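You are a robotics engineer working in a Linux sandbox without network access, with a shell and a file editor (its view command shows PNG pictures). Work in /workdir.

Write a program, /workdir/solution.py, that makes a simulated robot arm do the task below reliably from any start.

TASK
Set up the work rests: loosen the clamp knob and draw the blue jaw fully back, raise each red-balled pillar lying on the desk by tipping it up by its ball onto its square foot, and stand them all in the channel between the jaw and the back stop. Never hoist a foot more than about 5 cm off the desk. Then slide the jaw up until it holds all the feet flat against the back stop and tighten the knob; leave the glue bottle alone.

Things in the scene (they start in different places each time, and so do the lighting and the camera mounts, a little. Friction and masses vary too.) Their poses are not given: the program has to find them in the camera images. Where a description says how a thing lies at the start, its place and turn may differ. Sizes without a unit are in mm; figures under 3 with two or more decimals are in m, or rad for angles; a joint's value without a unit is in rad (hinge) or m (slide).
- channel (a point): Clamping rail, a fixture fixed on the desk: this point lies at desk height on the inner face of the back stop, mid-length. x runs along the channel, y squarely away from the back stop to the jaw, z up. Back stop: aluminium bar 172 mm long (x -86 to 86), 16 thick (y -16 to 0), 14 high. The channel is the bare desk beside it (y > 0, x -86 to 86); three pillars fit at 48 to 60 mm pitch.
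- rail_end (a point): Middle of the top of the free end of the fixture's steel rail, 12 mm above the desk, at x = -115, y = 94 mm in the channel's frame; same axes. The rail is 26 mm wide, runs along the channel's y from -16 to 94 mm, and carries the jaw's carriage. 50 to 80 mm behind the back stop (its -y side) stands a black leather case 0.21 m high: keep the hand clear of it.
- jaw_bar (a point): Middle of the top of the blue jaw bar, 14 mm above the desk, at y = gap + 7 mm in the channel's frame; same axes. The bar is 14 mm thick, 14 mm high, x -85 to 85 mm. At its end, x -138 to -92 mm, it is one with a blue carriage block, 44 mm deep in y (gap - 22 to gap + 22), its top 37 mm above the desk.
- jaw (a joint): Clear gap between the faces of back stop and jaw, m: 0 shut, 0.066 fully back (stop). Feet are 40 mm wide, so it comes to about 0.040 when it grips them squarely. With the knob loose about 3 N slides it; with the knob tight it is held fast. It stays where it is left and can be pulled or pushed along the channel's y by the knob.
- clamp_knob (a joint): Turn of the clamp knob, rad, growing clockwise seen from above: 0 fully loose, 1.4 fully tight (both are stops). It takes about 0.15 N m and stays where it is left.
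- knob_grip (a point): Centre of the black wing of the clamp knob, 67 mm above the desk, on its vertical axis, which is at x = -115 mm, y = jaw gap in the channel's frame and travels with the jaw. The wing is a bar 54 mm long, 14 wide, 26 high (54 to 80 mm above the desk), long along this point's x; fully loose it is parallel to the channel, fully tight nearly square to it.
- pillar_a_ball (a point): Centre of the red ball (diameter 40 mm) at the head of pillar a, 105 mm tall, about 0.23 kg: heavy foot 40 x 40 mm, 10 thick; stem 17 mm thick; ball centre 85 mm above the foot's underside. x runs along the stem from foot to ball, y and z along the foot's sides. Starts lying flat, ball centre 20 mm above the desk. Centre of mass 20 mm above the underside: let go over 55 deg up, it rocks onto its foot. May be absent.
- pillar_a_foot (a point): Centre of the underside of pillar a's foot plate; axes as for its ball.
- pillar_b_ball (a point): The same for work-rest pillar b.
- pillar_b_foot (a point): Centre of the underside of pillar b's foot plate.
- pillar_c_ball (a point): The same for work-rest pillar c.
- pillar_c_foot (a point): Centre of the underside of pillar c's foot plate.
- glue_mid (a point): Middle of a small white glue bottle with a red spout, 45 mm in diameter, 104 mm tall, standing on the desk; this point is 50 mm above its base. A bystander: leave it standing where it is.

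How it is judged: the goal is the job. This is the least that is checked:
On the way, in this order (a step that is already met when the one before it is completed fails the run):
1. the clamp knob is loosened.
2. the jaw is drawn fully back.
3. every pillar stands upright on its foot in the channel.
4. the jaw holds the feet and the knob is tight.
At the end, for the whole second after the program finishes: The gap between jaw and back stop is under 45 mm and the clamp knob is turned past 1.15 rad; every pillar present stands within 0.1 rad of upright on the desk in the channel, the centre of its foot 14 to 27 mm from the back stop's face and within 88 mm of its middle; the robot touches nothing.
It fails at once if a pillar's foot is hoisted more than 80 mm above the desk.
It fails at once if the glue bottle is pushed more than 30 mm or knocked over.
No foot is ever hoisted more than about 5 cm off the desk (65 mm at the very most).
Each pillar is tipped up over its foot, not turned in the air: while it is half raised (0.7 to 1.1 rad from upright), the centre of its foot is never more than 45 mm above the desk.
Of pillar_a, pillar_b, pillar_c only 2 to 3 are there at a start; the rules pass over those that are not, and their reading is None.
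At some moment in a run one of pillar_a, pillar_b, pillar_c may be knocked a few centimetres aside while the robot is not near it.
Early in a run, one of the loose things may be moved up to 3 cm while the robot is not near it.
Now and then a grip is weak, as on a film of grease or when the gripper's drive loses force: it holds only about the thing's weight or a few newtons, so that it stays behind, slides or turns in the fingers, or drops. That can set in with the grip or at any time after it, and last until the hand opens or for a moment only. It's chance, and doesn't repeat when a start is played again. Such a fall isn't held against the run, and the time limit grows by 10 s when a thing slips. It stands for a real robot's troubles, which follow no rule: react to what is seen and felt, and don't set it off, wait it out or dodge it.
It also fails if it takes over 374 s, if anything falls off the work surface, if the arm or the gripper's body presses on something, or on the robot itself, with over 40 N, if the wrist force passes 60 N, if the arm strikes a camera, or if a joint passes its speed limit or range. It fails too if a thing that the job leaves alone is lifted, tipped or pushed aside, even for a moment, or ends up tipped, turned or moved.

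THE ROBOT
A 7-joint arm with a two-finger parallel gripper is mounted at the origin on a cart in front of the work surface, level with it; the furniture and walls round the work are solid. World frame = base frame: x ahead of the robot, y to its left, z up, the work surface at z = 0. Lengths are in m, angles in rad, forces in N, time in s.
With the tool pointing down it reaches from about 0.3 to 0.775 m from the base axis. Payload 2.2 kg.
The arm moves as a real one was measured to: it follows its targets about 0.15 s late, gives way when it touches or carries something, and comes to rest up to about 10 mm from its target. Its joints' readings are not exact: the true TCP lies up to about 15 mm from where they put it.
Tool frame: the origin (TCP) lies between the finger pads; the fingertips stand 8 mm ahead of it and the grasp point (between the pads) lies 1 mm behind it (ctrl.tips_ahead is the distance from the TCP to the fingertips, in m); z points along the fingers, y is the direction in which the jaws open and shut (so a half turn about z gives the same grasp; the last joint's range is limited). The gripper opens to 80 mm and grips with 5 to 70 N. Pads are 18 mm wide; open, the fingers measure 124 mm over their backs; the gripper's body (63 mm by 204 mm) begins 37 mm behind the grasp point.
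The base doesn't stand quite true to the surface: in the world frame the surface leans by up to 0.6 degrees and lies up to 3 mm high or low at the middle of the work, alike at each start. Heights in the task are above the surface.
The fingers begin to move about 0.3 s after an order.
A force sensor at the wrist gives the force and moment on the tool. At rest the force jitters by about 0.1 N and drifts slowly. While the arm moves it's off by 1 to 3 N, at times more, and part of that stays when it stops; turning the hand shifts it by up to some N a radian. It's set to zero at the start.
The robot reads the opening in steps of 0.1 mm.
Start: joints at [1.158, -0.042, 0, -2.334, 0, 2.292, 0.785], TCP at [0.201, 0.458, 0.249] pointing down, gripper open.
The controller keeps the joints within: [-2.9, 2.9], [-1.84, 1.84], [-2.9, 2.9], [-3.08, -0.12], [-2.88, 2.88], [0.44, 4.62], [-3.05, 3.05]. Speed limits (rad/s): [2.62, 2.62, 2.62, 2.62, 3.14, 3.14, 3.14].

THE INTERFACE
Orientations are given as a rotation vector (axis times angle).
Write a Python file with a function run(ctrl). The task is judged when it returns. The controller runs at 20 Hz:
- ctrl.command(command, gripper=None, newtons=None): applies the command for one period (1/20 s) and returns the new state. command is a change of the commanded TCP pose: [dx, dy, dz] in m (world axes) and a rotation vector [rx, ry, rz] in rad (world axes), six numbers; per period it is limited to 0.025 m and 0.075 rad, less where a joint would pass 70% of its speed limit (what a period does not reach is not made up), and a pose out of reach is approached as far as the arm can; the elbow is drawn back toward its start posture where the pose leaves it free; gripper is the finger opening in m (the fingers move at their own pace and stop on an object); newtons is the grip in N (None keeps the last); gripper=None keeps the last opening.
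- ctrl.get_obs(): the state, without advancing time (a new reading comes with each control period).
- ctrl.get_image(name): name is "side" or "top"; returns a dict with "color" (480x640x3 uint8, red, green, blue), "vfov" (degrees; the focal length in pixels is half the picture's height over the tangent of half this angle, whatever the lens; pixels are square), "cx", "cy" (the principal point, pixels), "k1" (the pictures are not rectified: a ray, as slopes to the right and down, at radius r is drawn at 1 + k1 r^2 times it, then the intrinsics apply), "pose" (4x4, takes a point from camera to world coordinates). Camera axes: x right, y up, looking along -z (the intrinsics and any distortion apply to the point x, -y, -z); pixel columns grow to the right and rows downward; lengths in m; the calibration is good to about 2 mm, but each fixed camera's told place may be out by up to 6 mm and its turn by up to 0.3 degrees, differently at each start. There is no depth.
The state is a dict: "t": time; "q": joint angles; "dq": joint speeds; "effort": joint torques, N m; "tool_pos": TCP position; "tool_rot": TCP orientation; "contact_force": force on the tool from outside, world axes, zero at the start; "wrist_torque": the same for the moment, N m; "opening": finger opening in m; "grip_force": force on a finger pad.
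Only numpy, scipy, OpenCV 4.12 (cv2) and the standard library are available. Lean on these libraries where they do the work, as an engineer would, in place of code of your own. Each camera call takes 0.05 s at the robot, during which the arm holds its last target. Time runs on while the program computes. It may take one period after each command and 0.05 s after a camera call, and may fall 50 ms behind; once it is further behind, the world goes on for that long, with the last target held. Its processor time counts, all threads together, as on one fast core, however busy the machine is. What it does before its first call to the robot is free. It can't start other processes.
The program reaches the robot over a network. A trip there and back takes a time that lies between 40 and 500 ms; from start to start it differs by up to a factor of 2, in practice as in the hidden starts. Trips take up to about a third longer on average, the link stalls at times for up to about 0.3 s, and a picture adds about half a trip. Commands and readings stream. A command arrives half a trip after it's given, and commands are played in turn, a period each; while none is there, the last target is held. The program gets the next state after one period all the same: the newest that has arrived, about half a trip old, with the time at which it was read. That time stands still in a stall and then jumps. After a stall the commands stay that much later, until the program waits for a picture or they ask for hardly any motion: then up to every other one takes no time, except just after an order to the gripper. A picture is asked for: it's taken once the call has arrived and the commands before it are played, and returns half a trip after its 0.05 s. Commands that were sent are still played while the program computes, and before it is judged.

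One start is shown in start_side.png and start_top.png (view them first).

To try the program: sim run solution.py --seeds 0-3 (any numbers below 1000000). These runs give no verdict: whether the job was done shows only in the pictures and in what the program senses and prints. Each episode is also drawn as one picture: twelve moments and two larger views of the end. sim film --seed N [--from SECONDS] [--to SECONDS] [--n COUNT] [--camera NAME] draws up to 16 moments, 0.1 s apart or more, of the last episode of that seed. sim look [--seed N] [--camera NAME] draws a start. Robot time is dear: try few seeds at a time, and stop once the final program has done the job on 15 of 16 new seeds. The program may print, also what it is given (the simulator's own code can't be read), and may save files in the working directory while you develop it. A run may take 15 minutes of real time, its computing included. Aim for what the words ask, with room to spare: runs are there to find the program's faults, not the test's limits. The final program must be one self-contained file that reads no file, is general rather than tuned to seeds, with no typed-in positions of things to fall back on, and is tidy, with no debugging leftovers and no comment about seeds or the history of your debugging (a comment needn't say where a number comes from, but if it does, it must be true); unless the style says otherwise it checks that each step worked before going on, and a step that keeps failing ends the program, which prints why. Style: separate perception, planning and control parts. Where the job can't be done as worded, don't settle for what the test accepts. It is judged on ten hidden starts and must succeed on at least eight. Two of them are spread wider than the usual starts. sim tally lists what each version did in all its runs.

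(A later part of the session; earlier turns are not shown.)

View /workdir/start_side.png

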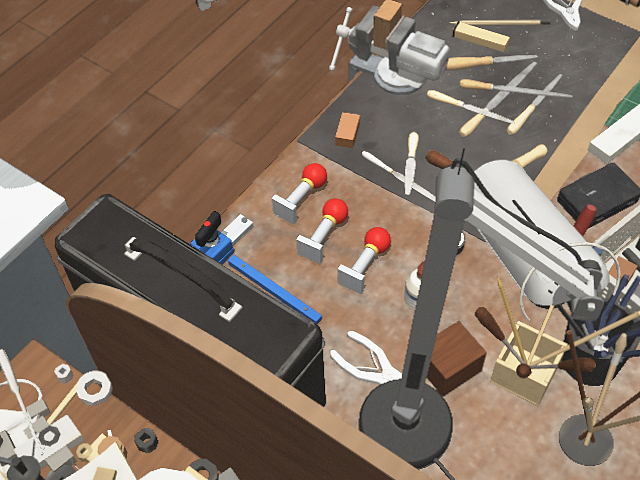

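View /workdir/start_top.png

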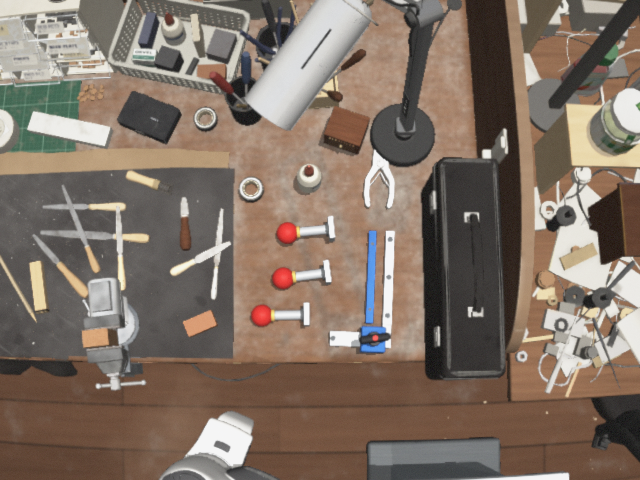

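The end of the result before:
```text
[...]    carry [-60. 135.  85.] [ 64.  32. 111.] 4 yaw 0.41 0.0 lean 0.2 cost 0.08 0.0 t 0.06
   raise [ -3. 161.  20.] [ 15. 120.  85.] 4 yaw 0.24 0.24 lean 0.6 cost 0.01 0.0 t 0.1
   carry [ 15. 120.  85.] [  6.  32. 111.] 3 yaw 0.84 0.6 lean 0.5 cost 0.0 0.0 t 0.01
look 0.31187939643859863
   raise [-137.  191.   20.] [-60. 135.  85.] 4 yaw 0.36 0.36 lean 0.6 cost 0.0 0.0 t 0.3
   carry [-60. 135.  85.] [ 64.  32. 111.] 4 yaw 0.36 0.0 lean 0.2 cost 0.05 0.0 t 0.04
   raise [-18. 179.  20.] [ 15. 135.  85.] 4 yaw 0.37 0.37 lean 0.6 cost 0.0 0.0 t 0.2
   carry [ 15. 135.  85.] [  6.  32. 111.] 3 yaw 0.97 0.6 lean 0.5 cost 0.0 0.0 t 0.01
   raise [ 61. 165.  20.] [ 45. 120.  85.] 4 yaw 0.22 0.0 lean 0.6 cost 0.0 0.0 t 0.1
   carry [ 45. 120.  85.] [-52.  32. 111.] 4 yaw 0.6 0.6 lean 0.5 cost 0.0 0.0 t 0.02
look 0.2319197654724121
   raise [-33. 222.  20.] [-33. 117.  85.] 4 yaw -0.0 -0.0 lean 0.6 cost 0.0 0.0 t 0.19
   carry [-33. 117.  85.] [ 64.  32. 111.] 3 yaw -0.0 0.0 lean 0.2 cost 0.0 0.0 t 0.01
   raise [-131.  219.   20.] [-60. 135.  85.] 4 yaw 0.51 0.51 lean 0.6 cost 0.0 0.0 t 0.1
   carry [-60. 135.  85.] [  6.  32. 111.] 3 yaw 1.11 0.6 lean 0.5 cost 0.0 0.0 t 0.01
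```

```bash
cd /workdir; sim run dev.py --seeds 3
```

```text
seed 3: ran (230.65 s, 5.15 s of it while the program computed)
  peaks (forces smoothed over 0.04 s; joint_speed as a share of its limit): {'wrist_N': 22.92, 'joint_speed': 0.39}
  printed:
      look gap 8.0 knob 1.36 [-47.0, 236.0, 20.0] az 1.77 el 0.00 | [47.0, 205.0, 20.0] az 1.26 el 0.00 | [-116.0, 232.0, 20.0] az 1.56 el 0.00 | bottle [216.0, 137.0]
      0.0 s: feel
       4.3 go_above pos [-117.4, 13.4, 116.2] err [-1.1, -0.4, 1.2] F [0.0, 0.0, 0.0] Tz 0.01 op 80.0  
       5.6 advance pos [-115.9, 12.9, 75.8] err [0.3, -1.0, 14.8] F [0.2, -0.1, 0.2] Tz 0.01 op 80.0 False 
       8.1 lower_to pos [-114.8, 14.5, 63.0] err [1.5, 0.7, -2.0] F [-0.0, 0.0, -0.0] Tz 0.01 op 80.0  
       9.4 grip pos [-110.6, 15.3, 64.1] err [2.8, 0.8, -0.9] F [5.0, 1.0, -2.4] Tz 0.22 op 13.8  
       9.7 shift_offset pos [-116.3, 14.0, 64.1] err [2.9, 0.8, -0.9] F [4.3, 0.9, -1.9] Tz 0.21 op 13.8  [5.7, 1.3, 0.0]
       10.7 release pos [-116.4, 14.4, 64.1] err [-0.1, 0.5, -0.9] F [-0.3, -0.0, 0.1] Tz 0.01 op 35.0  
       13.1 go_above pos [-116.7, 14.5, 110.2] err [-0.4, 0.6, -1.8] F [0.0, 0.0, 0.0] Tz 0.01 op 0.4  
       15.6 advance pos [-120.1, 11.3, 95.2] err [-3.8, -2.5, 17.7] F [-2.8, -1.4, 5.0] Tz -0.05 op 0.4 True 
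       15.9 shift_offset pos [-120.0, 11.4, 89.0] err [-3.7, -2.5, 17.6] F [-5.4, -2.8, 9.8] Tz -0.13 op 0.4  [5.7, 1.3, 6.0]
       21.0 advance pos [-121.9, 48.5, 70.8] err [-1.2, 14.1, -3.2] F [-3.5, 4.1, 3.2] Tz -0.09 op 0.4 True 
       21.3 shift_offset pos [-121.2, 44.4, 70.9] err [-1.3, 13.7, -3.1] F [-3.8, 7.4, 1.8] Tz -0.08 op 0.4  [4.9, 5.0, 6.0]
      look gap 8.0 knob 1.37 [-116.0, 232.0, 20.0] az 1.56 el 0.00 | [-47.0, 236.0, 20.0] az 1.77 el 0.00 | [47.0, 205.0, 20.0] az 1.26 el 0.00 | bottle [216.0, 138.0]
     24.0 s: loosen
       28.3 go_above pos [-94.2, 38.6, 100.3] err [-1.4, 0.0, 1.3] F [0.0, 0.0, 0.0] Tz -0.01 op 0.4  
       29.1 advance pos [-92.8, 37.8, 82.6] err [-0.1, -0.8, 13.6] F [0.1, 0.1, -0.2] Tz 0.01 op 0.4 False 
       31.5 lower_to pos [-91.1, 39.0, 70.2] err [1.7, 0.4, -0.8] F [0.2, 0.3, 0.0] Tz 0.01 op 0.4  
       33.4 advance pos [-111.2, 37.8, 69.7] err [19.4, 2.8, -1.3] F [7.1, 0.7, -2.3] Tz 0.39 op 0.4 False 
       35.8 advance pos [-126.1, 16.4, 71.5] err [-7.8, 29.1, 0.5] F [-7.0, 16.5, 1.0] Tz -0.47 op 0.4 True 
      look gap 0.4 knob -0.02 [-70.0, 306.0, 20.0] az 1.75 el 0.00 | [47.0, 205.0, 20.0] az 1.26 el 0.00 | [-116.0, 232.0, 20.0] az 1.56 el 0.00 | bottle [215.0, 138.0]
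     38.6 s: draw
       43.0 go_above pos [-116.4, 0.2, 107.4] err [-1.4, -0.1, 1.4] F [0.0, 0.0, 0.0] Tz -0.0 op 74.0  
       44.0 advance pos [-114.8, -0.1, 82.1] err [0.2, -0.5, 14.1] F [0.3, -0.8, -0.4] Tz 0.02 op 74.0 False 
       46.4 lower_to pos [-113.7, 0.8, 69.6] err [1.3, 0.4, -1.4] F [0.4, 0.0, 0.1] Tz 0.0 op 74.0  
       47.3 grip pos [-114.3, 0.4, 69.4] err [1.0, 0.1, -1.6] F [-1.0, 0.1, 1.0] Tz -0.1 op 53.9  
       51.9 advance pos [-113.9, 67.7, 70.1] err [1.6, -27.3, -0.9] F [3.7, -13.8, -8.2] Tz 0.43 op 53.9 True 
       53.2 release pos [-114.1, 67.1, 69.8] err [-0.2, -0.9, -0.3] F [0.2, -0.1, -0.1] Tz 0.0 op 68.0  
      look gap 66.3 knob 0.01 [-70.0, 306.0, 20.0] az 1.75 el 0.00 | [47.0, 205.0, 20.0] az 1.26 el 0.00 | [-116.0, 232.0, 20.0] az 1.56 el 0.00 | bottle [215.0, 138.0]
      plan raise [-70.0, 306.0, 20.0] -> [-51.0, 203.0, 85.0] n 4 yaw 0.18 0.18 lean 0.6 cpu 0.3
     55.4 s: raise
       59.3 go_above pos [-68.8, 305.2, 63.2] err [1.1, -0.3, -0.9] F [0.0, 0.0, 0.0] Tz 0.02 op 62.0  
       60.5 advance pos [-71.5, 303.6, 30.8] err [-1.6, -1.9, 16.7] F [-0.7, -0.3, -0.4] Tz 0.0 op 62.0 False 
       61.0 lower_to pos [-70.7, 304.5, 20.0] err [-0.8, -1.0, 0.8] F [-0.7, -0.1, 0.0] Tz 0.0 op 62.0  
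       61.9 grip pos [-70.1, 305.5, 21.6] err [-0.2, -0.0, 2.4] F [0.4, 0.2, -0.6] Tz 0.04 op 39.3  
       66.3 advance pos [-48.4, 203.2, 84.3] err [2.6, 0.5, 0.3] F [1.0, -0.5, 4.1] Tz 0.01 op 39.3 True 
       67.5 release pos [-55.3, 202.4, 81.4] err [-4.3, -0.4, -2.6] F [0.5, -0.3, -0.3] Tz -0.01 op 62.0  
      look gap 66.3 knob 0.01 [-52.0, 199.0, 85.0] az 0.24 el 1.57 | [47.0, 205.0, 20.0] az 1.26 el 0.00 | [-115.0, 232.0, 20.0] az 1.56 el 0.00 | bottle [216.0, 138.0]
      plan carry [-52.0, 199.0, 85.0] -> [64.0, 32.0, 111.0] n 4 yaw 0.24 0.0 lean 0.2 cpu 0.0
     69.5 s: carry
       73.0 go_above pos [-53.4, 198.3, 144.2] err [-1.8, -0.6, 0.2] F [0.0, 0.0, 0.0] Tz 0.01 op 62.0  
       74.6 advance pos [-53.6, 198.8, 93.2] err [-1.9, -0.0, 15.2] F [0.4, -0.3, -0.3] Tz -0.01 op 62.0 False 
       76.4 lower_to pos [-50.4, 199.6, 83.6] err [1.2, 0.7, -0.4] F [0.1, 0.2, -0.2] Tz 0.01 op 62.0  
       77.3 grip pos [-51.1, 198.8, 82.9] err [0.6, -0.0, -1.1] F [-0.1, 0.2, 0.1] Tz 0.0 op 38.8  
       86.4 advance pos [61.3, 31.1, 84.1] err [-2.7, -0.8, 10.1] F [-1.1, 0.1, 5.3] Tz -0.06 op 38.8 True 
       87.6 release pos [64.2, 32.2, 76.5] err [0.2, 0.4, 2.4] F [-0.3, 0.0, 3.1] Tz 0.01 op 52.0  
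      look gap 66.1 knob 0.01 [64.0, 34.0, 85.0] az -0.01 el 1.57 | [47.0, 205.0, 20.0] az 1.26 el 0.00 | [-116.0, 232.0, 20.0] az 1.56 el 0.00 | bottle [216.0, 138.0]
      plan raise [47.0, 205.0, 20.0] -> [15.0, 135.0, 85.0] n 4 yaw -0.31 -0.31 lean 0.6 cpu 0.2
     90.3 s: raise
       94.5 go_above pos [47.0, 204.2, 64.4] err [0.2, 0.1, 0.2] F [0.0, 0.0, 0.0] Tz 0.0 op 62.0  
       95.8 advance pos [46.9, 204.6, 29.9] err [0.2, 0.5, 21.8] F [-0.3, -0.6, -0.5] Tz -0.0 op 62.0 False 
       96.4 lower_to pos [47.3, 204.5, 18.0] err [0.6, 0.5, -1.2] F [-0.2, -0.2, -0.1] Tz 0.01 op 62.0  
       97.4 grip pos [47.9, 204.8, 18.8] err [1.1, 0.7, -0.4] F [0.0, -0.5, -0.6] Tz 0.03 op 39.3  
       101.8 advance pos [17.6, 134.9, 85.6] err [2.6, -0.0, 1.6] F [1.4, -1.3, 4.9] Tz 0.0 op 39.3 True 
       102.9 release pos [10.1, 134.5, 81.9] err [-4.9, -0.5, -2.1] F [0.0, -0.4, -0.5] Tz -0.0 op 62.0  
      look gap 66.3 knob 0.01 [10.0, 125.0, 85.0] az -0.24 el 1.57 | [64.0, 34.0, 85.0] az -0.02 el 1.57 | [-116.0, 232.0, 20.0] az 1.56 el 0.00 | bottle [215.0, 137.0]
      plan carry [10.0, 125.0, 85.0] -> [6.0, 32.0, 111.0] n 3 yaw 0.36 0.6 lean 0.5 cpu 0.0
    105.2 s: carry
       109.6 go_above pos [8.4, 124.7, 143.9] err [-1.9, 0.6, -0.2] F [0.0, 0.0, 0.0] Tz 0.01 op 62.0  
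       111.3 advance pos [9.8, 121.5, 95.7] err [-0.4, -2.6, 19.6] F [0.6, -0.8, 0.0] Tz -0.0 op 62.0 False 
       113.8 lower_to pos [11.2, 124.9, 81.1] err [1.0, 0.7, -3.1] F [0.3, -0.1, -0.2] Tz 0.0 op 62.0  
       114.8 grip pos [10.3, 124.4, 82.5] err [0.0, 0.2, -1.6] F [0.2, 0.2, 0.0] Tz 0.03 op 38.8  
       122.0 advance pos [4.2, 30.6, 81.4] err [-2.0, -1.1, 14.5] F [-2.1, -0.2, 8.9] Tz -0.15 op 38.8 True 
       123.3 release pos [8.4, 30.5, 74.6] err [2.1, -1.1, 7.7] F [-0.0, -0.3, 2.7] Tz 0.01 op 52.0  
      look gap 66.3 knob 0.01 [64.0, 34.0, 85.0] az -0.03 el 1.57 | [10.0, 31.0, 85.0] az -0.00 el 1.57 | [-116.0, 232.0, 20.0] az 1.56 el 0.00 | bottle [216.0, 137.0]
      plan raise [-116.0, 232.0, 20.0] -> [-105.0, 135.0, 85.0] n 4 yaw -0.01 -0.01 lean 0.6 cpu 0.1
    125.9 s: raise
       129.6 go_above pos [-115.6, 232.0, 62.4] err [-0.0, 0.7, -1.8] F [0.0, 0.0, 0.0] Tz 0.01 op 62.0  
       130.9 advance pos [-117.8, 228.0, 28.1] err [-2.2, -3.3, 18.0] F [0.1, 0.1, 0.2] Tz 0.0 op 62.0 False 
       132.8 lower_to pos [-114.6, 232.4, 19.4] err [0.9, 1.1, 0.3] F [-0.0, 0.0, -0.5] Tz 0.01 op 62.0  
    133.4 s: raise failed: the fingers closed to 62 mm on the ball
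       134.1 release pos [-114.8, 230.9, 18.9] err [0.6, -0.3, 0.4] F [-0.0, 0.2, -0.2] Tz -0.02 op 39.3  
      look gap 66.3 knob 0.01 [64.0, 34.0, 85.0] az -0.03 el 1.57 | [10.0, 31.0, 85.0] az -0.01 el 1.57 | [-118.0, 231.0, 20.0] az 1.59 el 0.00 | bottle [216.0, 138.0]
      plan raise [-118.0, 231.0, 20.0] -> [-105.0, 135.0, 85.0] n 4 yaw 0.02 0.02 lean 0.6 cpu 0.1
    136.4 s: raise
       140.1 go_above pos [-118.0, 231.8, 62.6] err [-0.4, 0.9, -1.6] F [0.0, 0.0, 0.0] Tz 0.01 op 62.0  
       141.4 advance pos [-120.1, 227.9, 30.8] err [-2.6, -3.0, 18.6] F [-0.9, -0.4, -0.4] Tz -0.0 op 62.0 False 
       141.9 lower_to pos [-117.1, 230.6, 20.3] err [0.5, -0.3, 1.2] F [0.2, 0.0, -0.3] Tz 0.02 op 62.0  
       142.8 grip pos [-116.3, 231.3, 21.0] err [1.2, 0.4, 1.9] F [-0.2, -0.2, -0.1] Tz 0.05 op 39.3  
       147.3 advance pos [-103.4, 137.3, 86.2] err [1.6, 2.3, 2.2] F [0.7, 2.0, 5.6] Tz 0.01 op 39.3 True 
       148.3 release pos [-111.0, 131.2, 81.4] err [-6.0, -3.8, -2.6] F [-0.2, -0.3, -0.1] Tz -0.0 op 62.0  
      look gap 66.2 knob 0.01 [64.0, 34.0, 85.0] az -0.03 el 1.57 | [10.0, 31.0, 85.0] az -0.00 el 1.57 | [-106.0, 138.0, 88.0] az 1.60 el 1.23 | bottle [216.0, 138.0]
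      plan carry [-106.0, 138.0, 85.0] -> [-52.0, 32.0, 111.0] n 4 yaw 0.63 0.6 lean 0.5 cpu 0.0
    150.3 s: carry
       154.6 go_above pos [-106.9, 136.6, 144.9] err [-1.0, -1.2, 0.8] F [0.0, 0.0, 0.0] Tz -0.0 op 62.0  
       156.3 advance pos [-105.7, 137.6, 94.3] err [0.2, -0.1, 16.2] F [-0.3, -0.3, 0.2] Tz -0.0 op 62.0 False 
       158.7 lower_to pos [-104.3, 137.8, 82.0] err [1.5, 0.1, -2.1] F [-0.3, -0.1, 0.4] Tz -0.01 op 62.0  
       159.7 grip pos [-106.1, 137.8, 83.4] err [-0.3, 0.1, -0.7] F [0.4, 0.4, -1.0] Tz 0.06 op 38.8  
       168.2 advance pos [-54.2, 31.7, 89.2] err [-2.4, 0.1, 17.8] F [-0.7, 1.5, 3.7] Tz -0.01 op 38.8 True 
       169.6 release pos [-52.0, 33.4, 78.5] err [-0.3, 1.8, 7.1] F [0.2, 0.7, 2.0] Tz 0.02 op 52.0  
      look gap 66.5 knob 0.01 [-55.0, 49.0, 88.0] az 1.59 el 1.23 | [64.0, 34.0, 85.0] az -0.01 el 1.57 | [10.0, 31.0, 85.0] az -0.00 el 1.57 | bottle [215.0, 137.0]
      plan carry [-55.0, 49.0, 85.0] -> [-52.0, 32.0, 111.0] n 3 yaw 0.62 0.6 lean 0.5 cpu 0.0
    172.1 s: carry
       176.6 go_above pos [-56.0, 48.6, 145.0] err [-1.5, -0.1, 0.9] F [0.0, 0.0, 0.0] Tz 0.01 op 62.0  
       178.2 advance pos [-54.4, 48.5, 94.5] err [0.1, -0.2, 14.4] F [0.4, -0.4, 0.7] Tz -0.0 op 62.0 False 
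       180.7 lower_to pos [-53.2, 49.0, 82.7] err [1.3, 0.3, -1.4] F [-0.0, 0.5, -0.1] Tz 0.01 op 62.0  
       181.7 grip pos [-53.4, 48.5, 82.7] err [1.1, -0.2, -1.4] F [0.0, -0.1, -0.2] Tz 0.01 op 38.8  
       188.6 advance pos [-54.3, 32.3, 88.8] err [-2.6, 0.7, 16.5] F [-0.5, 0.9, 3.7] Tz 0.01 op 38.8 True 
       189.9 release pos [-51.3, 31.4, 80.3] err [0.5, -0.2, 7.9] F [0.5, 0.1, 2.5] Tz 0.01 op 52.0  
      look gap 66.5 knob 0.01 [64.0, 34.0, 85.0] az -0.03 el 1.57 | [10.0, 31.0, 85.0] az -0.01 el 1.57 | [-47.0, 28.0, 85.0] az -0.18 el 1.57 | bottle [216.0, 138.0]
    192.5 s: close
       196.8 go_above pos [-116.2, 66.2, 107.4] err [-1.2, -0.3, 1.4] F [0.0, 0.0, 0.0] Tz 0.02 op 74.0  
       197.7 advance pos [-114.9, 66.0, 82.3] err [0.2, -0.5, 14.3] F [0.9, -0.6, -1.0] Tz -0.0 op 74.0 False 
       200.2 lower_to pos [-113.6, 67.0, 69.8] err [1.4, 0.6, -1.2] F [0.4, -0.3, -0.2] Tz 0.0 op 74.0  
       201.1 grip pos [-114.1, 66.6, 69.5] err [0.9, 0.2, -1.5] F [-1.7, 0.1, 2.7] Tz -0.13 op 53.9  
       203.9 advance pos [-114.7, 39.5, 69.3] err [0.1, 29.1, -1.7] F [0.8, 18.3, -2.7] Tz -0.45 op 53.9 True 
       205.3 release pos [-114.5, 40.3, 69.3] err [0.2, 1.1, 0.1] F [-0.3, 0.2, -0.1] Tz 0.0 op 68.0  
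      look gap 40.3 knob -0.01 [64.0, 21.0, 85.0] az 0.04 el 1.57 | [10.0, 21.0, 85.0] az 0.01 el 1.57 | [-46.0, 21.0, 85.0] az 0.01 el 1.57 | bottle [216.0, 137.0]
    207.5 s: tighten
       211.8 go_above pos [-96.1, 71.8, 102.1] err [-1.6, 0.3, 1.1] F [0.0, 0.0, 0.0] Tz 0.01 op 0.4  
       212.6 advance pos [-94.3, 70.6, 82.9] err [0.3, -1.0, 13.9] F [-0.1, -0.2, -1.1] Tz -0.01 op 0.4 False 
       214.7 lower_to pos [-93.3, 72.0, 70.6] err [1.3, 0.5, -0.4] F [0.1, 0.5, -0.3] Tz -0.01 op 0.4  
       217.0 advance pos [-92.3, 54.0, 68.4] err [2.0, 24.4, -2.6] F [1.5, 10.8, -2.5] Tz 0.48 op 0.4 False 
       220.0 go_above pos [-115.1, 41.6, 102.8] err [-0.1, 1.2, -1.2] F [0.0, 0.0, 0.0] Tz 0.0 op 58.0  
       221.3 advance pos [-122.6, 33.8, 81.0] err [-7.6, -6.6, 27.0] F [0.4, -0.1, -0.5] Tz 0.0 op 58.0 False 
       221.8 lower_to pos [-114.9, 40.3, 72.3] err [0.1, -0.0, 1.3] F [0.0, 0.0, -0.2] Tz 0.02 op 58.0  
       222.9 grip pos [-114.7, 40.5, 74.7] err [1.1, 0.7, 3.7] F [0.9, 1.2, -4.4] Tz 0.27 op 14.3  
       225.9 release pos [-114.6, 39.8, 74.8] err [-0.2, 0.6, -0.1] F [-0.2, -0.3, -0.1] Tz -0.0 op 32.0  
      look gap 39.8 knob 1.39 [64.0, 21.0, 85.0] az 0.03 el 1.57 | [10.0, 21.0, 85.0] az 0.02 el 1.57 | [-46.0, 21.0, 85.0] az 0.00 el 1.57 | bottle [216.0, 137.0]
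    Done: the pillars stand clamped in the channel.
    /workdir/data/r_131561933.pkl
seed 3 drawn, picture: /workdir/pics/film_8_3.png
1 run
```

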